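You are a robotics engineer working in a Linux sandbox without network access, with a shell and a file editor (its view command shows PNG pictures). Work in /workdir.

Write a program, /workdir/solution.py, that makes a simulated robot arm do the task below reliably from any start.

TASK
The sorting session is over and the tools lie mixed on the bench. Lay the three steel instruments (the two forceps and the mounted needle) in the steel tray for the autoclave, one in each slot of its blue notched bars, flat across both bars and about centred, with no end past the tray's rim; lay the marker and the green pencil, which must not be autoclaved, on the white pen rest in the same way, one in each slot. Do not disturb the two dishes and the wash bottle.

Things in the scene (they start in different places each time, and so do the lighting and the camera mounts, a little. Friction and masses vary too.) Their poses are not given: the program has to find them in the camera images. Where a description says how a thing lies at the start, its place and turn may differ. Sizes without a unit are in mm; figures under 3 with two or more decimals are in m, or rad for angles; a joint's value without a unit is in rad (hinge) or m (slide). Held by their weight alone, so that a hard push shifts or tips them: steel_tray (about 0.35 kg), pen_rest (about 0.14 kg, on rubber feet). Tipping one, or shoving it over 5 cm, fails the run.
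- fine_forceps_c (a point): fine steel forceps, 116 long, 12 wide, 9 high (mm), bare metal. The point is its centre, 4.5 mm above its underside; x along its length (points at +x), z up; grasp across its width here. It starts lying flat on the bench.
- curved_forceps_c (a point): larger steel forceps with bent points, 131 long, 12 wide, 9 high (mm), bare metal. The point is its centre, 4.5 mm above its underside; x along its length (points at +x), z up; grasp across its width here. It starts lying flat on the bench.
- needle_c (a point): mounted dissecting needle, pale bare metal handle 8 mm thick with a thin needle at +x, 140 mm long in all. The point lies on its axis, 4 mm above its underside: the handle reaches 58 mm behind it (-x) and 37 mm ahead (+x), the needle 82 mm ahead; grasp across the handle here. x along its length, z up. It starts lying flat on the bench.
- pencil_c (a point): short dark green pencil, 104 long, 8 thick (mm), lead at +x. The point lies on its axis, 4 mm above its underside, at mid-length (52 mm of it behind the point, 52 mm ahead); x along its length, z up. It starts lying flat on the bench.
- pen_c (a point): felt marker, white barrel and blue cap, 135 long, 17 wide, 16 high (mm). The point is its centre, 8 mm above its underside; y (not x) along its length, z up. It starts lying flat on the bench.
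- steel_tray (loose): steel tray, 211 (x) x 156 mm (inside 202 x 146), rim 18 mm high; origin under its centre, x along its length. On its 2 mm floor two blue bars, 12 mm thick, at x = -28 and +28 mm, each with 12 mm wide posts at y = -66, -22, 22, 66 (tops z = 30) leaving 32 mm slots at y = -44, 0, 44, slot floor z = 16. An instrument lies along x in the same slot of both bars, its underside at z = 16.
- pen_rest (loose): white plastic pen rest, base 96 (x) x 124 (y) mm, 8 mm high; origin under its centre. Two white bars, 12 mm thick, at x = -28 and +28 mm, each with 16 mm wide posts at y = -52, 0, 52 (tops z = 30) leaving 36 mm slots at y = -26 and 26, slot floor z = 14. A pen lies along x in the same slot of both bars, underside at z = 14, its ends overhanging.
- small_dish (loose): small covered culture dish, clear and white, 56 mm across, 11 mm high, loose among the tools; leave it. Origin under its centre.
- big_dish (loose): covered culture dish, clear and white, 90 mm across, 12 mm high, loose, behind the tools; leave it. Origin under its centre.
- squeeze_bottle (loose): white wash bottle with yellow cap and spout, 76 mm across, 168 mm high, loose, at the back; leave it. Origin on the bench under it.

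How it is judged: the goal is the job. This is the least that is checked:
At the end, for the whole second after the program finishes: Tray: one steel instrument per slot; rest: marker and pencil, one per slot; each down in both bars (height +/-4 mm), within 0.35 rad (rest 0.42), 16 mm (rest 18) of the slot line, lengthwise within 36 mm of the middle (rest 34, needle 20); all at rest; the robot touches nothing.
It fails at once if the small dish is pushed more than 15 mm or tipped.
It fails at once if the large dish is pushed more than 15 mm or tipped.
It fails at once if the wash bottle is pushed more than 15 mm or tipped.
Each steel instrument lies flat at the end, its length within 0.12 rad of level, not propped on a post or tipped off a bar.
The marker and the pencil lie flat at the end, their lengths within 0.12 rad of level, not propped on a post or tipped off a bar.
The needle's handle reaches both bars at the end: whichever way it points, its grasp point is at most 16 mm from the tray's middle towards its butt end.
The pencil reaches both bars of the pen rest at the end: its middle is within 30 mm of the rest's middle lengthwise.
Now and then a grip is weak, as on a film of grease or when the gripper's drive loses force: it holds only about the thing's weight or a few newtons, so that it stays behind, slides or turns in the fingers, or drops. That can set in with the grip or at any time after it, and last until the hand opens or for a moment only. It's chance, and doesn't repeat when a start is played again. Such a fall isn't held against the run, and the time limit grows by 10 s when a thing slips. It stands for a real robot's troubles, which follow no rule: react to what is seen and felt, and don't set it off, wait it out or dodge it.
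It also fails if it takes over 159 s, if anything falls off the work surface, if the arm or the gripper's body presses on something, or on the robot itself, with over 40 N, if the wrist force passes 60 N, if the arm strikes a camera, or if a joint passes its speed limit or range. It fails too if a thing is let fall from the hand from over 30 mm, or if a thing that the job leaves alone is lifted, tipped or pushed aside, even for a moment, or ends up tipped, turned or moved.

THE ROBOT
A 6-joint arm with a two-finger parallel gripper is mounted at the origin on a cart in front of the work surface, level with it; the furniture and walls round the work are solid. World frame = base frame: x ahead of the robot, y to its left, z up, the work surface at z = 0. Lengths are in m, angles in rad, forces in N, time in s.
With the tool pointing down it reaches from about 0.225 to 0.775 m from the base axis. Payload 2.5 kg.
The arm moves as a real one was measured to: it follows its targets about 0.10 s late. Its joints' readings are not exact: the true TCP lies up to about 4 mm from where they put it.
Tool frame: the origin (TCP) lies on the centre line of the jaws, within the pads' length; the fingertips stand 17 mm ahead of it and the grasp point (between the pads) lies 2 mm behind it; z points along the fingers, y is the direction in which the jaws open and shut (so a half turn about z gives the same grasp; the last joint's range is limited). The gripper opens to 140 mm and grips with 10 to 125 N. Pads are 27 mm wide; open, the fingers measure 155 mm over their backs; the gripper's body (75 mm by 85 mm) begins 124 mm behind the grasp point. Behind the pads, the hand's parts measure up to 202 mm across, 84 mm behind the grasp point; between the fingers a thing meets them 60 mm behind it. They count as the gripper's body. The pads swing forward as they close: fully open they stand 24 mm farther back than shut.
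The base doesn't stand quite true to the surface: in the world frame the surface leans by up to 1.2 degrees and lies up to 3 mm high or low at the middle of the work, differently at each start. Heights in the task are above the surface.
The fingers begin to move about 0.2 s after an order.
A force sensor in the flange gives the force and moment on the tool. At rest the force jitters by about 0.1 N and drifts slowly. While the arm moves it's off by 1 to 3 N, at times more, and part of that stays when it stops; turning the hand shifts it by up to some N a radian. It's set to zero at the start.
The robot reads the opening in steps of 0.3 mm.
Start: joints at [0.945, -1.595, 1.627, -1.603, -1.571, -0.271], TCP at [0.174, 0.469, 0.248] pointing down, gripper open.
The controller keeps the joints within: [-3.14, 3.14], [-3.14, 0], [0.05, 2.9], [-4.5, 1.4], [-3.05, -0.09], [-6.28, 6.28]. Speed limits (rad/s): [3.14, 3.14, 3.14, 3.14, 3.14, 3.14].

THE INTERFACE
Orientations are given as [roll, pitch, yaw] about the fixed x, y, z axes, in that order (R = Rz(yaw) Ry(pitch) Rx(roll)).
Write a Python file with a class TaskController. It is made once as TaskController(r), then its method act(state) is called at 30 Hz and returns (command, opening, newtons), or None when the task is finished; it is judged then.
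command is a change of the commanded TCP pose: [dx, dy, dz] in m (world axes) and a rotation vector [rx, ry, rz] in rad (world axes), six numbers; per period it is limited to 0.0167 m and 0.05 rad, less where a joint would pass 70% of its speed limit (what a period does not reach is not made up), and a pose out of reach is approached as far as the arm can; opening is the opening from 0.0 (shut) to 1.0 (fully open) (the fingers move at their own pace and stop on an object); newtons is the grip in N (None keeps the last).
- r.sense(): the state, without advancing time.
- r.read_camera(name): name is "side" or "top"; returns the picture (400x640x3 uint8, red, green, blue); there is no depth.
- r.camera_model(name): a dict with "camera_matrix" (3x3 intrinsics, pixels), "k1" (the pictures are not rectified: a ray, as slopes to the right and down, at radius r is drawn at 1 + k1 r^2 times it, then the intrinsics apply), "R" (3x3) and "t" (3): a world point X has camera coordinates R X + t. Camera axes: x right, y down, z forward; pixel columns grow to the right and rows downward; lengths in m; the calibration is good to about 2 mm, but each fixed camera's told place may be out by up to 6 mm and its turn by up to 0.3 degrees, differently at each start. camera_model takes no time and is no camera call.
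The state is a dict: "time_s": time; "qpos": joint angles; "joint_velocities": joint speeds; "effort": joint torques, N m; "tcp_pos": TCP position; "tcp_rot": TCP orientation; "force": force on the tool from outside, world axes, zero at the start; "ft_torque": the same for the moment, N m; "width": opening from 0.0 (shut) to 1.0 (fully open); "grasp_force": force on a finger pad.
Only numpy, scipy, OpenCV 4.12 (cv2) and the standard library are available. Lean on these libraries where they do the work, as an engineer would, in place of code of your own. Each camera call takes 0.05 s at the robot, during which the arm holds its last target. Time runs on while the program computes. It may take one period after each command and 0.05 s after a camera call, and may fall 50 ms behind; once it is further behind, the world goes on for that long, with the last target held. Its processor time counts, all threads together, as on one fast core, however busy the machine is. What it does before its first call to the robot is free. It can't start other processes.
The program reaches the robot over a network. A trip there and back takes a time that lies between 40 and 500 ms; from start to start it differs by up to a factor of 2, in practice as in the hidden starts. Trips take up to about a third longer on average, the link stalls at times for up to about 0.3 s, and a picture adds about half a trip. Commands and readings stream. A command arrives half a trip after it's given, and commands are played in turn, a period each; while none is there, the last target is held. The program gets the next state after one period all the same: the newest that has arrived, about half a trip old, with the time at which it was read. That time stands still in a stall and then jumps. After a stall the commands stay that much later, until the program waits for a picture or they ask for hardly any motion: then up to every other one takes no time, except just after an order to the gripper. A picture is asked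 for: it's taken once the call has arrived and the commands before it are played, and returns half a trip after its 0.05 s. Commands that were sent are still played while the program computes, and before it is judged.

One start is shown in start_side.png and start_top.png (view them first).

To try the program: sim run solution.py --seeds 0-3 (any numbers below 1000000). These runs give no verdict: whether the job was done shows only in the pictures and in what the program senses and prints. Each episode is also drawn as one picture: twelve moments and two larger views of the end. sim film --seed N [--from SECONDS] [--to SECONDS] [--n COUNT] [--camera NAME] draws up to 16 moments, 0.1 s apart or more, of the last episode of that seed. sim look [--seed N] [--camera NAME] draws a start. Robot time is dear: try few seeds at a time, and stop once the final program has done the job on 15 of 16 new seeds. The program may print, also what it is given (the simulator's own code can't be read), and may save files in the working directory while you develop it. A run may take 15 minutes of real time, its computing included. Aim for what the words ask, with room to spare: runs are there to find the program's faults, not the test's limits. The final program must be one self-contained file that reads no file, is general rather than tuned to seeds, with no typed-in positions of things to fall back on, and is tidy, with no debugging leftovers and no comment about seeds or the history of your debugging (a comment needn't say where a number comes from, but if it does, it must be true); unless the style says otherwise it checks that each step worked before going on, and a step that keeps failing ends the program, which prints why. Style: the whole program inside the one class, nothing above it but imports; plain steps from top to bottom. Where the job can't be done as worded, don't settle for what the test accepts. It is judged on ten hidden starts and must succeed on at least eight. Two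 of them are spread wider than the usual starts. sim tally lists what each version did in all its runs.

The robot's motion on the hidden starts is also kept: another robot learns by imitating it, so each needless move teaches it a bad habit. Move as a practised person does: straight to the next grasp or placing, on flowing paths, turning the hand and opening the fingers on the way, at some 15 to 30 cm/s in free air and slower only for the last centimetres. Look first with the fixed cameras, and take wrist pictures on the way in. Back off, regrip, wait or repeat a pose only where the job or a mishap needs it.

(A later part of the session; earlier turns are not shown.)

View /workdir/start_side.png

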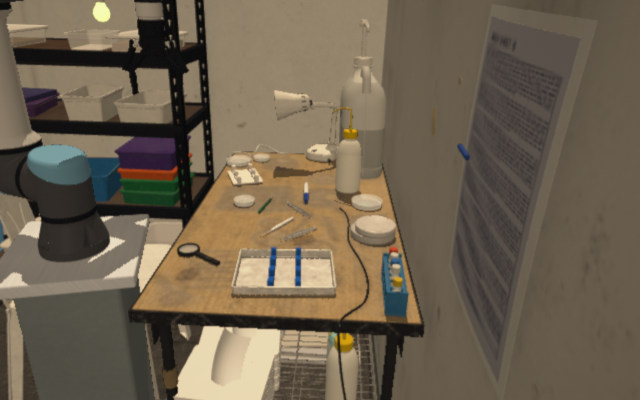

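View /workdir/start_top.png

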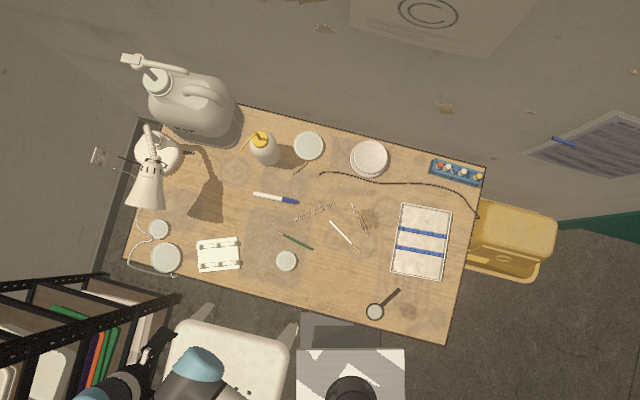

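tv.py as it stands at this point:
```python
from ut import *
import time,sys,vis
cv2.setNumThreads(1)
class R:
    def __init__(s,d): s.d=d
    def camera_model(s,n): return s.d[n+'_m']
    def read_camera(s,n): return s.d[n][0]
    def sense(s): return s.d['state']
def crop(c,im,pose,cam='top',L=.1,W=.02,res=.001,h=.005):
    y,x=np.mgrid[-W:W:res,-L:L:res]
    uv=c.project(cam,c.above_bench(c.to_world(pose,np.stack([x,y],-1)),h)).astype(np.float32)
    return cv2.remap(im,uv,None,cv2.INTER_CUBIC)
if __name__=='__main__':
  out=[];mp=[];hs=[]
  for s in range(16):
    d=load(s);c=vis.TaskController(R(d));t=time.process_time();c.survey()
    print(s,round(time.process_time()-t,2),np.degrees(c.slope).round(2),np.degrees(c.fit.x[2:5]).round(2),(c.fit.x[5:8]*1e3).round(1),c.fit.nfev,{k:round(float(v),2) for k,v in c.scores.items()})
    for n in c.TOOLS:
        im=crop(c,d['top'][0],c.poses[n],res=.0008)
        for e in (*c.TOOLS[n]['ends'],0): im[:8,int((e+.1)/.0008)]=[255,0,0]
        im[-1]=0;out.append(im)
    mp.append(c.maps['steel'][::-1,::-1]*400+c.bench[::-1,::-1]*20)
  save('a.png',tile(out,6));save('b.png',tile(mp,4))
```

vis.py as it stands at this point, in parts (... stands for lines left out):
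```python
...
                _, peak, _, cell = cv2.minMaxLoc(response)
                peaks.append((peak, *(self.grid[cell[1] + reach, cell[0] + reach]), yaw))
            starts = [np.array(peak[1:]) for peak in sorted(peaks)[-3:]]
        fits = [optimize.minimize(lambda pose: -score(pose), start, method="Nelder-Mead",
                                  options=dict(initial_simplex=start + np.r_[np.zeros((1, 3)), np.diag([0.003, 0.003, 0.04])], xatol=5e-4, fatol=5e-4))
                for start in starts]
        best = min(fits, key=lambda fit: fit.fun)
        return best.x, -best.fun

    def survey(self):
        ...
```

```bash
cd /workdir; cat > solution.py <<'E'
import itertools

import cv2
import numpy as np
from scipy import ndimage, optimize
from scipy.spatial.transform import Rotation


class TaskController:
    """Lays the steel instruments in the tray, and the marker and the pencil on the pen rest.

    A thing's pose is (x, y, yaw) as the top camera sees it, with yaw along its length.
    The hand's pose is (x, y, z, yaw, pitch, roll) of the point between the fingertips.
    """

    # The pictures are resampled onto a map of the area in front of the robot.
    CELL = 0.0025
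    CORNER = np.array([0.15, -0.50])
    CELLS = (290, 470)

    # "ends" are measured from the grasp point; "play" is how far that may lie from the holder's middle.
    TOOLS = {
        "pencil": dict(holder="rest", ends=(-0.052, 0.052), width=0.008, height=0.008, play=0.014),
        "marker": dict(holder="rest", ends=(-0.068, 0.068), width=0.017, height=0.016, play=0.018),
        "needle": dict(holder="tray", ends=(-0.058, 0.082), width=0.008, height=0.008, play=0.011),
        "forceps A": dict(holder="tray", ends=(-0.066, 0.066), width=0.012, height=0.009, play=0.020),
        "forceps B": dict(holder="tray", ends=(-0.066, 0.066), width=0.012, height=0.009, play=0.020),
    }
    HOLDERS = {
        "tray": dict(half=(0.1055, 0.078), floor=0.002, rim=0.018, seat=0.016, gap=0.032, slots=(-0.044, 0.0, 0.044)),
        "rest": dict(half=(0.048, 0.062), floor=0.008, rim=0.008, seat=0.014, gap=0.036, slots=(-0.026, 0.026)),
    }
    BAR_X, BAR_HALF, POST_TOP, DISH_TOP = 0.028, 0.006, 0.030, 0.012
    BOTTLE_RADIUS, BOTTLE_CAP, BOTTLE_SPOUT = 0.038, 0.18, 0.24

    # How things look, as rectangles: (map, x from, x to, half width, empty border, weight), in mm.
    PATTERNS = {
        "tray": [("blue", -34, -22, 73, 6, 0.5), ("blue", 22, 34, 73, 6, 0.5)],
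        "rest": [("pale", -48, 48, 62, 8, 1.0)],
        "pencil": [("green", -52, 52, 4, 5, 1.0)],
        "marker": [("blue", 24, 67, 8, 5, 0.7), ("pale", -67, 22, 8, 4, 0.3)],
        "needle": [("shiny", -58, 37, 4, 5, 1.0), ("wire", 42, 78, 3, 0, 0.25)],
        "forceps": [("steel", -60, 60, 6, 7, 1.0)],
    }
    LEAST_SCORE = dict(tray=0.3, rest=0.4, pencil=0.15, marker=0.35, needle=0.3, forceps=0.13)

    # The hand, measured back from the fingertips; boxes are (half x, half y, from, to).
    TIP, STROKE, PAD_HALF, FINGER, WRIST_CAP = 0.017, 0.140, 0.0135, 0.0075, 0.385
    HAND_BOXES = np.array([[0.014, 0.035, 0.0, 0.065], [0.019, 0.054, 0.065, 0.11],
                           [0.019, 0.066, 0.11, 0.19], [0.040, 0.045, 0.14, 0.40]])

    PERIOD = 1 / 30
    SPEED, TURN_RATE, CARRY_HEIGHT = 0.28, 1.25, 0.075
    CREEP, CREEP_LEAD = 0.008, 0.001
    GRIP, TOUCH_FORCE, BUMP_FORCE = 25.0, 2.5, 12.0
    HAND_ROOM = 0.018
    TRIES = 5

    def __init__(self, r):
        cv2.setNumThreads(1)
        self.r = r
        self.cameras = {name: dict(r.camera_model(name)) for name in ("top", "side")}
        self.grid = self.CORNER + self.CELL * np.moveaxis(np.indices(self.CELLS), 0, -1)
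        self.middle = self.grid.mean(axis=(0, 1))
        self.slope = np.zeros(2)
        self.contrast = {}
        self.poses = {}
        self.touches = []    # (x, y, felt height of the bench less its seen height)
        self.sightings = []  # (x, y, the arm's own reading less where the top camera saw it)
        self.state = r.sense()
        self.hand = np.r_[self.fingertips(), self.state["tcp_rot"][2], 0.0, 0.0]
        self.opening = self.STROKE
        self.steps = self.job()

    def act(self, state):
        self.state = state
        command = next(self.steps, None)
        return None if command is None else (command, self.opening / self.STROKE, self.GRIP)

    # ------------------------------------------------------------------ the job

    def job(self):
        """Look, move the tools one by one, and look again after a mishap and at the end."""
        tries = dict.fromkeys(self.TOOLS, 0)
        unseen = self.first_look()
        while not unseen and self.tools_left():
            name, grasp = self.choose_tool()
            if tries[name] == self.TRIES:
                print(f"Stopping: the {name} is not in its slot after {self.TRIES} tries.")
                return
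            tries[name] += 1
            mishap = yield from self.pick(name, grasp)
            if not mishap:
                mishap = yield from self.place(name, grasp)
            if mishap:
                print(f"The {name} {mishap}; looking again.")
            if mishap or not self.tools_left():
                yield from self.withdraw()
                unseen = self.look_again(name if mishap else None)
        if unseen:
            print(f"Stopping: cannot find the {' and the '.join(unseen)}.")
        else:
            print("All five tools are seen in their slots.")

    def pick(self, name, grasp):
        """Straddle the tool, feel for what it lies on and grip it. Returns the mishap, if any."""
        goal, opening = grasp["hand"].copy(), grasp["opening"]
        goal[:2] += self.arm_offset(goal[:2])
        bench, doubt = self.bench_height(goal[:2])
        corner = self.PAD_HALF * abs(np.sin(goal[4]))
        swing = 0.024 * (opening / self.STROKE) ** 2.5
        contact = bench + grasp["floor"] + corner - swing
        goal[2] = contact + doubt
        mishap = yield from self.travel(goal, opening=opening)
        if mishap:
            return mishap
        felt = yield from self.touch_down(contact - doubt - 0.002, relief=0.0006 + swing)
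        if felt is not None and grasp["floor"] == 0:
            self.touches.append((*goal[:2], felt - corner + swing - self.above_bench(goal[:2], 0.0)[2]))

        self.opening = 0.0
        yield from self.hold(2)
        self.sight_wrist()
        yield from self.await_grip(self.TOOLS[name]["width"])
        if not self.holding() or self.gap() > self.TOOLS[name]["width"] + 0.005:
            return "was not gripped"
        grasp["along"] = self.to_local(self.poses[name], self.hand[:2] - self.arm_offset(self.hand[:2]))[0]
        return None

    def place(self, name, grasp):
        """Carry the tool to a free slot, set it down on the bars and let go. Returns the mishap, if any."""
        tool = self.TOOLS[name]
        goal, laid = self.plan_placing(name, grasp["along"])
        goal[:2] += self.arm_offset(goal[:2])
        bench, doubt = self.bench_height(goal[:2])
        corner = self.PAD_HALF * abs(np.sin(goal[4])) + tool["width"] / 2 * abs(np.sin(goal[5]))
        contact = bench + self.HOLDERS[tool["holder"]]["seat"] + 0.0006 + corner
        goal[2] = contact + doubt
        mishap = yield from self.travel(goal, loaded=True)
        if not mishap:
            yield from self.touch_down(contact - doubt - 0.001, relief=0.0005)
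            mishap = None if self.holding() else "slipped from the fingers"
        self.poses[name] = laid
        if self.holding():
            self.opening = self.gap() + 0.010
            yield from self.hold(60, until=lambda: self.gap() > self.opening - 0.006)
        return mishap

    def withdraw(self):
        """Draw the hand back to the bench's near edge, out of both cameras' way."""
        x = np.sqrt(max(0.27 ** 2 - self.hand[1] ** 2, 0.24 ** 2))
        goal = np.array([x, min(self.hand[1], 0.35), 0.13, self.hand[3], 0.0, 0.0])
        yield from self.travel(goal)
        yield from self.hold(30, until=lambda: np.linalg.norm(self.fingertips() - self.hand[:3]) < 0.01)

    # ------------------------------------------------------------------ planning

    def slot_of(self, name):
        """The slot in which the tool lies, about centred and between the posts of both bars, or None."""
        tool = self.TOOLS[name]
        holder, frame = self.HOLDERS[tool["holder"]], self.poses[tool["holder"]]
        x, y = self.to_local(frame, self.poses[name][:2])
        crossings = y + (np.array([-self.BAR_X, self.BAR_X]) - x) * np.tan(self.poses[name][2] - frame[2])
        for slot in holder["slots"]:
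            between_posts = np.abs(crossings - slot).max() < (holder["gap"] - tool["width"]) / 2 + 0.002
            if between_posts and abs(x) < tool["play"] and np.ptp(crossings) < 0.015:
                return slot
        return None

    def filled_slots(self):
        slots = {name: self.slot_of(name) for name in self.TOOLS}
        return {(self.TOOLS[name]["holder"], slot): name for name, slot in slots.items() if slot is not None}

    def tools_left(self):
        return [name for name in self.TOOLS if name not in self.filled_slots().values()]

    def choose_tool(self):
        """The tool that begins the shortest round; cramped grasps are put off."""
        grasps = {name: self.plan_grasp(name) for name in self.tools_left()}

        def cost(order):
            starts = [self.hand] + [self.poses[self.TOOLS[name]["holder"]] for name in order]
            empty_way = sum(np.hypot(*(self.poses[name][:2] - start[:2])) for name, start in zip(order, starts))
            return empty_way + 100 * grasps[order[0]]["cramp"]

        name = min(itertools.permutations(grasps), key=cost)[0]
        return name, grasps[name]

    def plan_grasp(self, name):
        """Choose where to straddle the tool, and how wide, so that the fingers come down on nothing else."""
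        tool, pose = self.TOOLS[name], self.poses[name]
        step = 0.002
        local = step * np.moveaxis(np.mgrid[-42:43, -25:26], 0, -1)
        xs, ys = local[:, 0, 0], local[0, :, 1]
        heights = self.relief(self.to_world(pose, local), name)

        # The tool rests on the highest chord over what lies beneath it.
        beneath = heights[:, len(ys) // 2]
        back, front = (xs < 0) & (xs > tool["ends"][0] + 0.008), (xs > 0) & (xs < tool["ends"][1] - 0.008)
        rise = (beneath[front] - beneath[back, None]) / (xs[front] - xs[back, None])
        chords = beneath[front] - rise * xs[front]
        underside, incline = chords.max(), rise.flat[chords.argmax()]

        wanted = 0.008 if self.sightings else 0.014
        options = []
        for floor in np.unique(heights[heights <= underside + 0.003]):
            room = ndimage.distance_transform_edt(np.pad(heights <= floor, 1))[1:-1, 1:-1] * step - step
            for along in np.arange(-0.024, 0.025, 0.004):
                below = underside + incline * along - floor
                across_room = room[np.abs(xs - along) <= self.PAD_HALF + step / 2].min(axis=0)
                for slack, across in itertools.product(np.arange(0.004, wanted + 0.001, step), (0.0, -step, step)):
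                    half = tool["width"] / 2 + slack
                    margin = min(across_room[np.abs(ys - across) <= half + self.FINGER].min(), slack - abs(across))
                    cramp = wanted - margin + 0.2 * abs(along) + 0.1 * abs(across)
                    cramp += 0.02 * (margin < step or below < -0.003)
                    depth = floor + max(below - 0.004, 0.0)
                    options.append((round(cramp, 5), depth, 2 * half, along, across))
        cramp, floor, opening, along, across = min(options)
        hand = np.r_[self.to_world(pose, [along, across]), floor, self.nearest_yaw(pose[2]), 0.0, 0.0]
        return dict(hand=self.lean_clear(hand, 4), opening=opening, floor=floor, cramp=cramp)

    def plan_placing(self, name, along):
        """The hand's pose at the farthest free slot, with the pads between the bars, and the tool's pose there."""
        kind = self.TOOLS[name]["holder"]
        holder, frame = self.HOLDERS[kind], self.poses[kind]
        free = [slot for slot in holder["slots"] if (kind, slot) not in self.filled_slots()]
        x, y = self.to_local(frame, self.hand[:2])
        over_holder = abs(x) < holder["half"][0] and abs(y) < holder["half"][1]
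        slot = (min if over_holder else max)(free, key=lambda slot: abs(slot - y))
        yaw = self.nearest_yaw(frame[2])
        tool_yaw = self.poses[name][2] + yaw - self.hand[3]
        along *= np.sign(np.cos(tool_yaw - frame[2]))
        pads = np.clip(along, -0.004, 0.004)
        hand = np.r_[self.to_world(frame, [pads, slot]), holder["seat"], yaw, self.hand[4], 0.0]
        return self.lean_clear(hand, 5), np.r_[self.to_world(frame, [pads - along, slot]), tool_yaw]

    def nearest_yaw(self, yaw):
        """Of the hand's turns that give the same grasp, the nearest one within the last joint's range."""
        choices = yaw % np.pi + np.pi * np.arange(-2, 2)
        return min(choices[np.abs(choices) < 4.5], key=lambda choice: abs(choice - self.hand[3]))

    def relief(self, points, without):
        """Height above the bench of the dishes, the holders and the other tools at the given points."""
        heights = self.DISH_TOP * (self.sample(self.dishes, points) > 0.5)
        for name, holder in self.HOLDERS.items():
            x, y = np.moveaxis(np.abs(self.to_local(self.poses[name], points)), -1, 0)
            inset = np.minimum(holder["half"][0] - x, holder["half"][1] - y)
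            bar = np.abs(x - self.BAR_X) < self.BAR_HALF
            notch = np.abs(y[..., None] - holder["slots"]).min(axis=-1) < holder["gap"] / 2
            heights = np.select([inset < 0, bar & notch, bar, inset < 0.005],
                                [heights, holder["seat"], self.POST_TOP, holder["rim"]], holder["floor"])
        for name, tool in self.TOOLS.items():
            if name != without:
                x, y = np.moveaxis(self.to_local(self.poses[name], points), -1, 0)
                on = (x > tool["ends"][0]) & (x < tool["ends"][1]) & (np.abs(y) < tool["width"] / 2)
                base = 0.0 if self.slot_of(name) is None else self.HOLDERS[tool["holder"]]["seat"]
                heights = np.maximum(heights, on * (base + tool["height"]))
        return heights

    def hand_room(self, hand):
        """Distance from the hand to the bottle and the other tall things."""
        local = self.orientation(hand).apply(self.tall - hand[:3], inverse=True)[:, None]
        half_x, half_y, low, high = self.HAND_BOXES.T
        outside = [np.abs(local[..., 0]) - half_x, np.abs(local[..., 1]) - half_y,
                   np.maximum(low + local[..., 2], -local[..., 2] - high)]
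        return np.linalg.norm(np.maximum(outside, 0), axis=0).min(initial=1.0)

    def lean_clear(self, hand, axis):
        """Lean the hand about one axis by as little as keeps it, on its way down, clear of the tall things."""
        options = []
        for angle in np.radians([0, 8, -8, 16, -16, 24, -24]):
            leaning = hand.copy()
            leaning[axis] = angle
            room = min(self.hand_room(leaning + [0, 0, up, 0, 0, 0]) for up in (0.0, 0.05))
            if room >= self.HAND_ROOM:
                return leaning
            options.append((room, leaning))
        return max(options, key=lambda option: option[0])[1]

    def plan_path(self, goal):
        """Hand poses, one a period: the rise, the crossing and the descent overlap in one arc."""
        start = self.hand
        change = goal - start
        top = max(self.above_bench(goal[:2], self.CARRY_HEIGHT)[2], start[2], goal[2])
        base_turn = np.arctan2(goal[1], goal[0]) - np.arctan2(start[1], start[0])
        inward = -(start + goal)[:2] / np.linalg.norm((start + goal)[:2])
        rise_time = 2.3 * np.sqrt(top - start[2]) + 1e-6
        fall_time = 3.5 * np.sqrt(top - goal[2]) + 1e-6
        wanted = min(0.03, self.hand_room(start), self.hand_room(goal)) - 0.004
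        options = []
        for bow in (0.0, 0.03, 0.06, 0.10, 0.14):
            way = np.hypot(np.linalg.norm(change[:2]), 3 * bow)
            steady = max(way / self.SPEED, np.linalg.norm(change[3:]) / self.TURN_RATE, abs(change[3] - base_turn) / 1.6, 0.1)
            speed = np.convolve(np.ones(int(np.ceil(steady / self.PERIOD))), np.hanning(15))
            speed = np.pad(speed, (int(0.35 * rise_time / self.PERIOD), int(min(0.45 * fall_time, 0.5) / self.PERIOD)))
            speed = np.pad(speed, max(0, int(((rise_time + fall_time) / self.PERIOD - len(speed)) / 2) + 1))
            progress = np.cumsum(speed) / speed.sum()
            time = self.PERIOD * np.arange(1, len(speed) + 1)
            path = start + np.outer(progress, change)
            path[:, :2] += np.outer(4 * progress * (1 - progress), bow * inward)
            path[:, 2] = (goal[2] + (start[2] - top) * (1 - self.ease(time / rise_time))
                          + (top - goal[2]) * self.ease((time[-1] - time) / fall_time))
            room = min(self.hand_room(hand) for hand in path[::4])
            if room >= wanted:
                return path
            options.append((room, path))
        return max(options, key=lambda option: option[0])[1]

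    # ------------------------------------------------------------------ motion

    def travel(self, goal, opening=None, loaded=False):
        """Follow an arc to the goal, setting the opening on the way. Returns the mishap, if any."""
        path = self.plan_path(goal)
        resting_force = self.state["force"][2]
        for index, hand in enumerate(path):
            if opening is not None and hand[2] > self.CARRY_HEIGHT - 0.025:
                self.opening = opening
            if hand[2] < self.hand[2] and self.state["force"][2] - resting_force > self.BUMP_FORCE:
                yield from self.back_off(self.fingertips()[2] + 0.001)
                return "met something on the way down"
            if loaded and not self.holding():
                yield from self.brake(path[index:])
                return "slipped from the fingers"
            yield self.step_to(hand)
        return None

    def touch_down(self, lowest, relief):
        """Creep down to a touch and ease off. Returns the height of the touch, or None if there was none.

        The arm is stiff and its readings come late, so the target never leads them by more than CREEP_LEAD.
        """
        resting_force = self.state["force"][2]
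        for _ in range(300):
            height = self.fingertips()[2]
            if self.state["force"][2] - resting_force > self.TOUCH_FORCE:
                yield from self.back_off(height + relief)
                return height
            if height < lowest + 0.0002:
                break
            hand = self.hand.copy()
            hand[2] = min(hand[2], max(hand[2] - self.CREEP * self.PERIOD, height - self.CREEP_LEAD, lowest))
            yield self.step_to(hand)
        return None

    def back_off(self, height):
        while self.hand[2] < height - 1e-6:
            yield self.step_to(self.hand + [0, 0, min(height - self.hand[2], 0.008), 0, 0, 0])

    def brake(self, path):
        """Slow to a stop along the path."""
        for index in np.cumsum(np.linspace(1.0, 0.1, 8)) - 1:
            yield self.step_to(np.array([np.interp(index, np.arange(len(path)), column) for column in path.T]))

    def await_grip(self, width):
        """Wait until the fingers have come to rest on the tool, or have shut on nothing."""
        last = self.state
        for _ in range(45):
            yield self.step_to(self.hand)
            still = self.state["time_s"] > last["time_s"] and abs(self.state["width"] - last["width"]) < 0.003
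            if still and self.gap() < width + 0.005:
                return
            last = self.state

    def hold(self, periods, until=lambda: False):
        for _ in range(periods):
            if until():
                return
            yield self.step_to(self.hand)

    def step_to(self, hand):
        """The command that takes the target from the present hand pose to this one."""
        before, after = self.orientation(self.hand), self.orientation(hand)
        shift = hand[:3] - self.hand[:3] + before.apply([0, 0, self.TIP]) - after.apply([0, 0, self.TIP])
        self.hand = hand
        return np.r_[shift, (after * before.inv()).as_rotvec()]

    def fingertips(self):
        return self.state["tcp_pos"] + Rotation.from_euler("xyz", self.state["tcp_rot"]).apply([0, 0, self.TIP])

    def gap(self):
        return self.state["width"] * self.STROKE

    def holding(self):
        return self.gap() > 0.003

    # ------------------------------------------------------------------ from the camera's frame to the arm's

    def sight_wrist(self):
        """Compare the arm's reading with where the top camera sees the blue cap on the tool's axis."""
        _, cold, _ = self.colours("top")
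        cap = self.hand[:3] - self.orientation(self.hand).apply([0, 0, self.WRIST_CAP])
        blobs = self.morph((cold > 1.75) & (cold < 3.6), cv2.MORPH_OPEN, 9)
        for outline in self.outlines(blobs):
            rim = np.float32(self.unproject(outline, cap[2])[:, :2] - cap[:2])
            centre, axes, _ = cv2.fitEllipse(1000 * rim)
            if np.hypot(*centre) < 18 and 68 < min(axes) and max(axes) < 86:
                self.sightings.append((*self.hand[:2], *(-np.array(centre) / 1000)))

    def arm_offset(self, xy):
        return self.blend(self.sightings, xy, 0.25) if self.sightings else np.zeros(2)

    def bench_height(self, xy):
        """The bench's height as the arm reads it, and by how much that may be out."""
        seen = self.above_bench(xy, 0.0)[2]
        if not self.touches:
            return seen, 0.008
        nearest = min(np.hypot(*(xy - touch[:2])) for touch in self.touches)
        return seen + self.blend(self.touches, xy, 0.03)[0], 0.0012 + 0.01 * nearest

    @staticmethod
    def blend(records, xy, spread):
        """Mean of the values of (x, y, values...) records, the nearer ones counting more."""
        records = np.array(records)
        return np.average(records[:, 2:], axis=0, weights=1 / (spread ** 2 + ((records[:, :2] - xy) ** 2).sum(axis=1)))

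    # ------------------------------------------------------------------ looking

    def first_look(self):
        """Find the bench, the holders, the obstacles and the tools. Returns the names of what was not found."""
        top, side = self.colours("top"), self.colours("side")
        self.first_view = top
        wood = self.morph(self.mapper("top", 0.0)((np.abs(top[1]) < 0.65) & (top[0] > -3.5)) > 0.8, cv2.MORPH_OPEN, 7)
        self.bench = self.filled(cv2.convexHull(max(self.outlines(wood), key=cv2.contourArea)))
        self.level_bench(top, side)
        unseen = self.find_holders(top)
        self.find_obstacles(top)
        return unseen + self.find_tools(self.tool_maps(top, side), list(self.TOOLS))

    def look_again(self, lost):
        """Update the holders' and the tools' poses. Returns the names of what was not found."""
        top, side = self.colours("top"), self.colours("side")
        unseen = self.find_holders(top)
        return unseen + self.find_tools(self.tool_maps(top, side), [lost] if lost else [])

    def colours(self, camera):
        """Take a picture as (lightness, blue over red, green over red), all logarithmic.

        The ratios hardly change in shadow. Bare wood is 0 in all three, and grey is about 1 in the second.
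        """
        red, green, blue = cv2.split(np.log(self.r.read_camera(camera).astype(np.float32) + 8))
        channels = cv2.merge([green, blue - red, green - red])
        pixels = self.project(camera, self.above_bench(self.grid[::4, ::4], 0.0)).astype(np.float32)
        samples = cv2.remap(channels, pixels, None, cv2.INTER_LINEAR).reshape(-1, 3)
        wood = np.median(samples[samples[:, 1] < np.percentile(samples[:, 1], 45)], axis=0)
        contrast = self.contrast.setdefault(camera, np.percentile(samples[:, 1], 72) - wood[1])
        return cv2.split((channels - wood) / np.float32(contrast))

    def level_bench(self, top, side):
        """Fit the bench's lean and the side camera's mounting so that the stains agree in both views."""
        stains, bare = {}, {}
        for camera, (_, cold, _) in (("top", top), ("side", side)):
            flat = self.mapper(camera, 0.0)
            mask = bare[camera] = flat(self.morph(np.abs(cold) < 0.85, cv2.MORPH_ERODE, 5)) * self.bench
            fine, coarse = [cv2.GaussianBlur(flat(cold) * mask, None, sigma) / (cv2.GaussianBlur(mask, None, sigma) + 1e-3)
                            for sigma in (2, 16)]
            stains[camera] = fine - coarse
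        use = bare["top"] * bare["side"] > 0.9
        use[::2] = use[:, ::2] = False
        xy, wanted = self.grid[use], stains["top"][use]
        model = self.cameras["side"]
        eye = -model["R"].T @ model["t"]

        def misfit(unknowns):
            slope, turn, shift, gain = np.split(unknowns, [2, 5, 8])
            rays = Rotation.from_rotvec(turn).apply(np.c_[xy, (xy - self.middle) @ slope] - eye - shift)
            seen = self.sample(stains["side"], eye[:2] - rays[:, :2] * eye[2] / rays[:, 2:])
            return np.r_[(seen * (1 + gain) - wanted) / 0.08, turn / 0.0007, shift / 0.001]

        fit = optimize.least_squares(misfit, np.zeros(9), x_scale=[0.01] * 8 + [0.2], loss="soft_l1", f_scale=2,
                                     max_nfev=20, ftol=1e-4)
        self.slope, turn, shift, _ = np.split(fit.x, [2, 5, 8])
        model["R"] = model["R"] @ Rotation.from_rotvec(turn).as_matrix()
        model["t"] = -model["R"] @ (eye + shift)

    def blue_and_pale(self, top):
        light, cold, green = top
        return (self.ramp(cold, 2.2, 3.6) * self.ramp(cold - green, 1.0, 1.6),
                self.ramp(cold, 0.6, 1.0) * self.ramp(cold, 3.0, 2.2) * self.ramp(light, -3.2, -2.4))

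    def find_holders(self, top):
        blue, pale = self.blue_and_pale(top)
        maps = {"blue": self.mapper("top", 0.018)(blue) * self.bench, "pale": self.mapper("top", 0.006)(pale) * self.bench}
        unseen = []
        for name in self.HOLDERS:
            self.poses[name], found = self.match(name, maps, self.poses.get(name))
            maps["pale"] *= 1 - self.footprint(name, 0.002)
            if not found:
                unseen.append(name)
        return unseen

    def find_obstacles(self, top):
        """Map the clutter and the dishes, and gather points on the tall things: the bottle and the lamp."""
        light, cold, green = top
        flat = self.mapper("top", 0.006)
        self.first_poses = dict(self.poses)
        holders = np.maximum(self.footprint("tray", 0.005), self.footprint("rest", 0.003))
        solid = self.morph(flat(np.abs(cold) > 0.8) > 0.5, cv2.MORPH_CLOSE, 3)
        bulky = self.morph(solid * (1 - holders), cv2.MORPH_OPEN, 13)
        black = flat((light < -2.4) & (cold > 0.6) & (cold < 1.6) & (green < 0.8)) > 0.25
        self.clutter = np.maximum(self.morph(bulky, cv2.MORPH_DILATE, 7), holders)
        self.cables = self.morph(black, cv2.MORPH_DILATE, 5)

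        # The bottle stands under the largest yellow patch over the bench; the thin part of that is its spout.
        tall = [np.zeros((0, 3))]
        bottle = np.full(2, np.inf)
        patches = [outline for outline in self.outlines(cold - green < -1.0)
                   if self.sample(self.bench, self.unproject(outline, self.BOTTLE_CAP)[:, :2]).mean() > 0.8]
        if patches:
            outline = max(patches, key=cv2.contourArea)
            depth = ndimage.distance_transform_edt(cv2.fillPoly(np.zeros(cold.shape, np.uint8), [outline], 1))
            bottle = self.unproject(np.argwhere(depth > 0.7 * depth.max()).mean(axis=0)[::-1], self.BOTTLE_CAP)[0, :2]
            angle, z = np.mgrid[0:2 * np.pi:0.3, 0.02:self.BOTTLE_CAP:0.025].reshape(2, -1)
            tall.append(np.c_[bottle + self.BOTTLE_RADIUS * np.c_[np.cos(angle), np.sin(angle)], z])
            tall.append(self.unproject(outline[::3], self.BOTTLE_SPOUT))

        # Round things are dishes. Any other white thing is taken to stand as high as the hand's knuckles.
        self.dishes = np.zeros(self.CELLS, np.float32)
        for outline in self.outlines(self.morph(bulky * self.morph(self.bench, cv2.MORPH_ERODE, 5), cv2.MORPH_OPEN, 19)):
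            if cv2.contourArea(outline) > 0.7 * np.pi * cv2.minEnclosingCircle(outline)[1] ** 2:
                self.dishes += self.filled(outline)
        white = self.morph(bulky * (1 - self.dishes) * (flat(light) > -0.3), cv2.MORPH_OPEN, 9)
        for outline in self.outlines(white):
            rim = self.grid[outline[::4, 0, 1], outline[::4, 0, 0]]
            large = cv2.contourArea(outline) * self.CELL ** 2 > 0.008
            if large and self.sample(self.bench, rim).mean() > 0.1 and np.linalg.norm(rim - bottle, axis=1).min() > 0.05:
                pixels = self.project("top", self.above_bench(rim, 0.006))
                tall += [self.unproject(pixels, z) for z in (0.18, 0.22)]
        self.dishes = np.maximum(self.dishes, bulky * self.bench)
        self.tall = np.vstack(tall)

    def changes(self, top):
        """Maps of how the lightness and the colour differ from the first look, allowing for a nudged holder."""
        source = self.grid.copy()
        for name in self.HOLDERS:
            moved = self.poses[name] - self.first_poses[name]
            if np.linalg.norm(moved * [1, 1, 0.07]) > 0.002:
                on = self.footprint(name, 0.008) > 0
                source[on] = self.to_world(self.first_poses[name], self.to_local(self.poses[name], source[on]))
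        now, then = self.mapper("top", 0.02), self.mapper("top", 0.02, source)
        return [now(top[channel]) - then(self.first_view[channel]) for channel in (0, 1)]

    def tool_maps(self, top, side):
        """Maps of the evidence for each kind of tool. Off the bare bench, steel shows as a change."""
        light, cold, green = top
        raised = np.maximum(self.footprint("tray", 0.0), self.footprint("rest", 0.0))
        flat = self.mapper("top", 0.006 + 0.014 * raised)
        inside = self.morph(self.bench, cv2.MORPH_ERODE, 5)
        covered = np.maximum(self.clutter, raised) * inside
        bare = inside - covered
        blue, pale = self.blue_and_pale(top)
        x, y = np.moveaxis(np.abs(self.to_local(self.poses["tray"], self.grid)), -1, 0)
        bars = (np.abs(x - self.BAR_X) < 0.010) & (y < 0.080)
        lighter, colder = self.changes(top)
        change = covered * self.ramp(np.abs(lighter - ndimage.median_filter(lighter, 11)) + np.abs(colder), 0.15, 0.6)
        speckle = flat(self.ramp(np.abs(light - cv2.medianBlur(light, 5)), 0.08, 0.6))
        grey = flat(self.ramp(cold - cv2.medianBlur(cold, 5), 0.06, 0.48))
        streak = self.mapper("side", 0.0045)(self.ramp(self.morph(side[1], cv2.MORPH_TOPHAT, 9), 0.12, 0.75) * (side[1] < 1.6))
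        shiny = flat(self.ramp(self.morph(light + cold - green, cv2.MORPH_TOPHAT, 7), 0.6, 2.0))
        return {
            "blue": flat(blue) * ~bars * (bare + covered * (colder > 1)),
            "pale": flat(pale),
            "green": flat(self.ramp(green - 0.55 * cold, 0.25, 0.8)) * inside,
            "shiny": shiny * bare + change,
            "wire": (speckle + grey) / 2 * bare + change,
            "steel": (speckle + grey + streak) / 3 * bare * (1 - self.cables) + 0.6 * change,
        }

    def find_tools(self, maps, lost):
        """Look for each tool where it should be, then search everywhere for the lost ones."""
        queue = [(name, self.poses[name]) for name in self.TOOLS if name not in lost] + [(name, None) for name in lost]
        unseen = []
        while queue:
            name, near = queue.pop(0)
            pose, found = self.match(name, maps, near)
            if found:
                self.poses[name] = pose
                elsewhere = 1 - self.footprint(name, 0.005)
                maps.update({key: maps[key] * elsewhere for key in ("shiny", "wire", "steel")})
            elif near is not None:
                queue.append((name, None))
            else:
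                unseen.append(name)
        return unseen

    def match(self, name, maps, near):
        """Fit a thing's pattern to the maps, near a pose or anywhere. Returns the pose and whether it fits."""
        kind = name.split()[0]
        parts = []
        for key, back, front, half, border, weight in self.PATTERNS[kind]:
            step = 2 if name in self.HOLDERS else 1
            x, y = np.mgrid[back - border:front + border:step, -half - border:half + border:step].reshape(2, -1) + step / 2
            inside = (x > back) & (x < front) & (np.abs(y) < half)
            parts.append((np.float32(maps[key]), np.c_[x, y] / 1000, np.where(inside, weight, -0.6 * weight) / inside.sum()))

        def misfit(pose):
            return -sum(weights @ self.sample(image, self.to_world(pose, points)) for image, points, weights in parts)

        starts = [near] if near is not None else self.sweep(parts, 360 if kind in ("marker", "needle") else 180)
        simplex = np.vstack([np.zeros(3), np.diag([0.003, 0.003, 0.04])])
        fits = [optimize.minimize(misfit, start, method="Nelder-Mead",
                                  options=dict(initial_simplex=start + simplex, xatol=5e-4, fatol=5e-4)) for start in starts]
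        best = min(fits, key=lambda fit: fit.fun)
        return best.x, -best.fun > self.LEAST_SCORE[kind]

    def sweep(self, parts, degrees):
        """Correlate a pattern with the maps at every turn. Returns the three best poses."""
        reach = int(max(np.hypot(*points.T).max() for _, points, _ in parts) / self.CELL) + 2
        peaks = []
        for yaw in np.radians(np.arange(0, degrees, 6)):
            response = 0
            for image, points, weights in parts:
                cells = np.round(self.to_world(np.array([0, 0, yaw]), points) / self.CELL).astype(int) + reach
                kernel = np.zeros((2 * reach + 1, 2 * reach + 1))
                np.add.at(kernel, tuple(cells.T), weights)
                response = response + cv2.matchTemplate(image, np.float32(kernel), cv2.TM_CCORR)
            _, peak, _, (column, row) = cv2.minMaxLoc(response)
            peaks.append((peak, *self.grid[row + reach, column + reach], yaw))
        return [np.array(peak[1:]) for peak in sorted(peaks)[-3:]]

    # ------------------------------------------------------------------ geometry and picture helpers

    def project(self, camera, points):
        model = self.cameras[camera]
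        seen = points @ model["R"].T + model["t"]
        slopes = seen[..., :2] / seen[..., 2:]
        slopes *= 1 + model["k1"] * (slopes[..., :1] ** 2 + slopes[..., 1:] ** 2)
        return slopes * np.diag(model["camera_matrix"])[:2] + model["camera_matrix"][:2, 2]

    def unproject(self, pixels, z):
        """The points at height z that the top camera sees at these pixels."""
        model = self.cameras["top"]
        slopes = cv2.undistortPoints(np.array(pixels, float).reshape(-1, 1, 2), model["camera_matrix"],
                                     np.array([model["k1"], 0, 0, 0]))[:, 0]
        rays = np.c_[slopes, np.ones(len(slopes))] @ model["R"]
        eye = -model["R"].T @ model["t"]
        return eye + rays * (z - eye[2]) / rays[:, 2:]

    def above_bench(self, xy, height):
        z = (xy - self.middle) @ self.slope + height
        return np.concatenate([xy, z[..., None]], axis=-1)

    def mapper(self, camera, height, grid=None):
        """A function that resamples the camera's pictures onto the map, at a height above the bench."""
        pixels = self.project(camera, self.above_bench(self.grid if grid is None else grid, height)).astype(np.float32)
        return lambda image: cv2.remap(image.astype(np.float32), pixels, None, cv2.INTER_LINEAR)

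    def sample(self, image, points):
        return ndimage.map_coordinates(image, np.moveaxis((points - self.CORNER) / self.CELL, -1, 0), order=1)

    def footprint(self, name, margin):
        if name in self.HOLDERS:
            front, half = self.HOLDERS[name]["half"]
            back = -front
        else:
            (back, front), half = self.TOOLS[name]["ends"], self.TOOLS[name]["width"] / 2
        back, front, half = back - margin, front + margin, half + margin
        corners = self.to_world(self.poses[name], [[back, -half], [front, -half], [front, half], [back, half]])
        return self.filled(np.round((corners - self.CORNER) / self.CELL)[:, ::-1].astype(np.int32))

    def filled(self, outline):
        return cv2.fillPoly(np.zeros(self.CELLS, np.float32), [outline], 1.0)

    @staticmethod
    def outlines(mask):
        return cv2.findContours(mask.astype(np.uint8), cv2.RETR_EXTERNAL, cv2.CHAIN_APPROX_NONE)[0]

    @staticmethod
    def morph(image, operation, size):
        return cv2.morphologyEx(image.astype(np.float32), operation, cv2.getStructuringElement(cv2.MORPH_ELLIPSE, (size, size)))

    @staticmethod
    def ramp(value, low, high):
        return np.clip((value - low) / (high - low), 0.0, 1.0)

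    @staticmethod
    def ease(phase):
        phase = np.clip(phase, 0.0, 1.0)
        return phase ** 3 * (10 - 15 * phase + 6 * phase ** 2)

    @staticmethod
    def orientation(hand):
        return Rotation.from_euler("ZXY", [hand[3], np.pi + hand[5], hand[4]])

    @staticmethod
    def to_world(pose, points):
        cos, sin = np.cos(pose[2]), np.sin(pose[2])
        return np.asarray(points) @ np.array([[cos, sin], [-sin, cos]]) + pose[:2]

    @staticmethod
    def to_local(pose, points):
        cos, sin = np.cos(pose[2]), np.sin(pose[2])
        return (np.asarray(points) - pose[:2]) @ np.array([[cos, -sin], [sin, cos]])
E
cat > tv.py <<'E'
from ut import *
import time,sys,solution
from scipy import optimize
np.set_printoptions(precision=3,suppress=True,linewidth=200)
class R:
    def __init__(s,d): s.d=d
    def camera_model(s,n): return s.d[n+'_m']
    def read_camera(s,n): return s.d[n][0]
    def sense(s): return s.d['state']
src=open('solution.py').read().replace("        return best.x, -best.fun","        self.__dict__.setdefault('scores',{})[name]=round(float(-best.fun),2); self.maps=dict(maps)\n        return best.x, -best.fun")
ns={};exec(src,ns);TC=ns['TaskController']
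def crop(c,im,pose,cam='top',L=.1,W=.02,res=.001,h=.005):
    y,x=np.mgrid[-W:W:res,-L:L:res]
    uv=c.project(cam,c.above_bench(c.to_world(pose,np.stack([x,y],-1)),h)).astype(np.float32)
    return cv2.remap(im,uv,None,cv2.INTER_CUBIC)
if __name__=='__main__':
  out=[];mp=[];hs=[]
  for s in eval(sys.argv[1]):
    d=load(s);c=TC(R(d));t=time.process_time();u=c.first_look();t1=time.process_time();c.choose_tool();t2=time.process_time()
    m={k:v*(1-c.footprint('forceps B',.005)) for k,v in c.maps.items()};c.match('forceps X',m,None);c.match('needle X',m,None)
    print(s,u,round(t1-t,2),round(t2-t1,3),np.degrees(c.slope).round(2),list(c.scores.values()),len(c.tall))
    o=c.mapper('top',0)(d['top'][0]);o[...,0]+=c.dishes*60;o*=(.6+.4*c.bench[...,None])
    for p in c.tall:
        i=((p[:2]-c.CORNER)/c.CELL).round().astype(int)
        if i[0]<290 and i[1]<470:o[i[0],i[1]]=[255,0,255]
    txt=''
    for n in c.TOOLS:
        im=crop(c,d['top'][0],c.poses[n],res=.0008)
        for e in (*c.TOOLS[n]['ends'],0): im[:8,int((e+.1)/.0008)]=[255,0,0]
        im[-1]=0;out.append(im)
        g=c.plan_grasp(n); txt+=f" | {n} op{g['opening']*1e3:.0f} fl{g['floor']*1e3:.0f} cr{g['cramp']*1e3:.0f} {(c.to_local(c.poses[n],g['hand'][:2])*1e3).round()} p{np.degrees(g['hand'][4]):.0f} r{c.hand_room(g['hand'])*1e3:.0f}"
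    for k,h in c.HOLDERS.items():
        for sl in h['slots']:
            hd=c.lean_clear(np.r_[c.to_world(c.poses[k],[0,sl]),.016,c.poses[k][2],0,0],5)
            if hd[5] or c.hand_room(hd)<.018: txt+=f" [{k}{sl} roll{np.degrees(hd[5]):.0f} r{c.hand_room(hd)*1e3:.0f}]"
    print('   ',txt)
    mp.append(o[::-1,::-1])
  save('a.png',tile(out,5));save('b.png',tile(mp,4))
E
OMP_NUM_THREADS=1 python3 tv.py 'range(16)'
```

View /workdir/pics/a.png

View /workdir/pics/b.png

```text
0 [] 0.88 0.018 [0.05 0.54] [0.77, 0.96, 0.63, 0.75, 0.79, 0.27, 0.15, 0.15, 0.23] 335
     | pencil op36 fl0 cr0 [0. 0.] p0 r302 | marker op45 fl0 cr0 [0. 0.] p0 r203 | needle op36 fl0 cr4 [20.  0.] p0 r93 | forceps A op40 fl0 cr0 [0. 0.] p0 r226 | forceps B op40 fl0 cr5 [24.  0.] p0 r398 [tray-0.044 roll-16 r40]
1 [] 0.85 0.018 [-0.73 -0.13] [0.8, 0.96, 0.61, 0.74, 0.8, 0.31, 0.3, 0.17, 0.31] 312
     | pencil op36 fl0 cr0 [0. 0.] p0 r322 | marker op45 fl0 cr0 [0. 0.] p0 r261 | needle op36 fl0 cr0 [0. 0.] p8 r32 | forceps A op40 fl0 cr0 [0. 0.] p0 r193 | forceps B op40 fl0 cr0 [0. 0.] p0 r281
2 [] 0.85 0.021 [0.45 0.87] [0.76, 0.96, 0.64, 0.77, 0.84, 0.38, 0.18, 0.16, 0.36] 171
     | pencil op32 fl0 cr2 [0. 0.] p0 r186 | marker op25 fl0 cr36 [0. 0.] p0 r270 | needle op36 fl0 cr2 [ 4. -0.] p0 r155 | forceps A op40 fl0 cr0 [0. 0.] p0 r262 | forceps B op20 fl0 cr36 [0. 0.] p0 r245
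3 [] 0.84 0.019 [ 1.19 -0.06] [0.78, 0.96, 0.65, 0.74, 0.78, 0.21, 0.2, 0.16, 0.31] 247
     | pencil op36 fl0 cr0 [0. 0.] p16 r18 | marker op41 fl0 cr2 [0. 0.] p0 r222 | needle op36 fl0 cr0 [0. 0.] p0 r174 | forceps A op40 fl0 cr0 [0. 0.] p0 r92 | forceps B op40 fl0 cr0 [0. 0.] p0 r246 [rest-0.026 roll-8 r34]
4 [] 0.82 0.017 [-0.6  -0.07] [0.75, 0.94, 0.64, 0.72, 0.72, 0.27, 0.22, 0.13, 0.47] 174
     | pencil op36 fl0 cr0 [0. 0.] p0 r186 | marker op45 fl0 cr0 [0. 0.] p0 r122 | needle op36 fl0 cr4 [16.  0.] p0 r298 | forceps A op40 fl0 cr0 [0. 0.] p0 r204 | forceps B op40 fl0 cr0 [0. 0.] p0 r377
5 [] 0.83 0.017 [0.36 1.09] [0.74, 0.96, 0.57, 0.68, 0.64, 0.31, 0.2, 0.16, 0.5] 172
     | pencil op36 fl0 cr0 [0. 0.] p0 r265 | marker op45 fl0 cr1 [4. 0.] p0 r77 | needle op36 fl0 cr0 [0. 0.] p0 r292 | forceps A op40 fl0 cr0 [0. 0.] p0 r205 | forceps B op40 fl0 cr0 [0. 0.] p0 r346
6 [] 0.8 0.019 [-0.49 -0.06] [0.76, 0.96, 0.56, 0.72, 0.77, 0.26, 0.24, 0.2, 0.34] 245
     | pencil op16 fl0 cr10 [0. 0.] p0 r57 | marker op41 fl0 cr4 [0. 2.] p0 r177 | needle op36 fl0 cr0 [0. 0.] p0 r258 | forceps A op36 fl0 cr2 [0. 0.] p0 r235 | forceps B op40 fl0 cr0 [0. 0.] p0 r167 [tray-0.044 roll-16 r37]
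7 [] 0.84 0.019 [0.65 0.65] [0.77, 0.96, 0.68, 0.73, 0.77, 0.26, 0.24, 0.22, 0.31] 249
     | pencil op36 fl0 cr0 [0. 0.] p0 r366 | marker op45 fl0 cr0 [0. 0.] p0 r100 | needle op36 fl0 cr0 [0. 0.] p0 r313 | forceps A op28 fl0 cr6 [0. 0.] p0 r545 | forceps B op40 fl0 cr0 [0. 0.] p0 r181 [rest0.026 roll8 r32]
8 [] 0.81 0.018 [-0.29 -0.15] [0.78, 0.93, 0.62, 0.72, 0.73, 0.26, 0.23, 0.22, 0.48] 173
     | pencil op36 fl0 cr0 [0. 0.] p0 r314 | marker op45 fl0 cr0 [0. 0.] p0 r262 | needle op36 fl0 cr0 [0. 0.] p0 r391 | forceps A op40 fl0 cr0 [0. 0.] p0 r101 | forceps B op40 fl0 cr0 [0. 0.] p0 r231
9 [] 0.86 0.017 [-0.72 -0.36] [0.76, 0.95, 0.64, 0.69, 0.73, 0.23, 0.21, 0.2, 0.5] 171
     | pencil op36 fl0 cr0 [0. 0.] p0 r303 | marker op45 fl0 cr0 [0. 0.] p0 r85 | needle op36 fl0 cr0 [0. 0.] p0 r318 | forceps A op40 fl0 cr4 [20.  0.] p0 r196 | forceps B op40 fl0 cr0 [0. 0.] p0 r165
10 [] 0.81 0.018 [-0.9  0.2] [0.78, 0.96, 0.61, 0.7, 0.79, 0.29, 0.28, 0.13, 0.3] 360
     | pencil op36 fl0 cr0 [0. 0.] p0 r211 | marker op45 fl0 cr1 [-4.  0.] p0 r283 | needle op24 fl0 cr6 [0. 0.] p0 r118 | forceps A op40 fl0 cr0 [0. 0.] p0 r207 | forceps B op40 fl0 cr0 [0. 0.] p0 r197
11 [] 0.82 0.017 [ 0.69 -0.6 ] [0.79, 0.96, 0.63, 0.72, 0.86, 0.34, 0.31, 0.16, 0.39] 245
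     | pencil op36 fl0 cr0 [0. 0.] p0 r127 | marker op45 fl0 cr0 [0. 0.] p0 r316 | needle op36 fl0 cr0 [0. 0.] p0 r183 | forceps A op40 fl0 cr0 [0. 0.] p0 r112 | forceps B op40 fl0 cr1 [-4.  0.] p0 r296 [tray-0.044 roll-16 r32]
12 [] 0.83 0.018 [ 1.01 -0.69] [0.77, 0.96, 0.62, 0.73, 0.76, 0.31, 0.24, 0.21, 0.31] 355
     | pencil op36 fl0 cr0 [0. 0.] p0 r129 | marker op45 fl0 cr0 [0. 0.] p0 r179 | needle op36 fl0 cr0 [0. 0.] p0 r248 | forceps A op40 fl0 cr2 [-4.  0.] p0 r291 | forceps B op40 fl0 cr0 [0. 0.] p0 r28
13 [] 0.84 0.018 [-0.58  0.16] [0.79, 0.96, 0.58, 0.73, 0.81, 0.23, 0.19, 0.16, 0.28] 248
     | pencil op36 fl0 cr0 [0. 0.] p0 r219 | marker op45 fl0 cr0 [0. 0.] p0 r127 | needle op36 fl0 cr0 [0. 0.] p0 r264 | forceps A op40 fl0 cr0 [0. 0.] p0 r247 | forceps B op40 fl0 cr0 [0. 0.] p0 r266
14 [] 0.8 0.018 [ 0.91 -0.42] [0.81, 0.96, 0.62, 0.75, 0.73, 0.33, 0.22, 0.18, 0.3] 234
     | pencil op36 fl0 cr0 [0. 0.] p0 r177 | marker op45 fl0 cr0 [0. 0.] p0 r270 | needle op36 fl0 cr0 [0. 0.] p0 r182 | forceps A op40 fl0 cr0 [0. 0.] p0 r378 | forceps B op40 fl0 cr0 [0. 0.] p0 r262 [rest0.026 roll8 r36]
15 [] 0.8 0.021 [0.13 0.81] [0.76, 0.95, 0.53, 0.66, 0.74, 0.34, 0.3, 0.16, 0.54] 249
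     | pencil op36 fl0 cr0 [0. 0.] p0 r0 | marker op41 fl0 cr2 [0. 0.] p0 r103 | needle op36 fl0 cr2 [12. -0.] p0 r153 | forceps A op40 fl0 cr0 [0. 0.] p0 r322 | forceps B op40 fl0 cr0 [0. 0.] p0 r150
```

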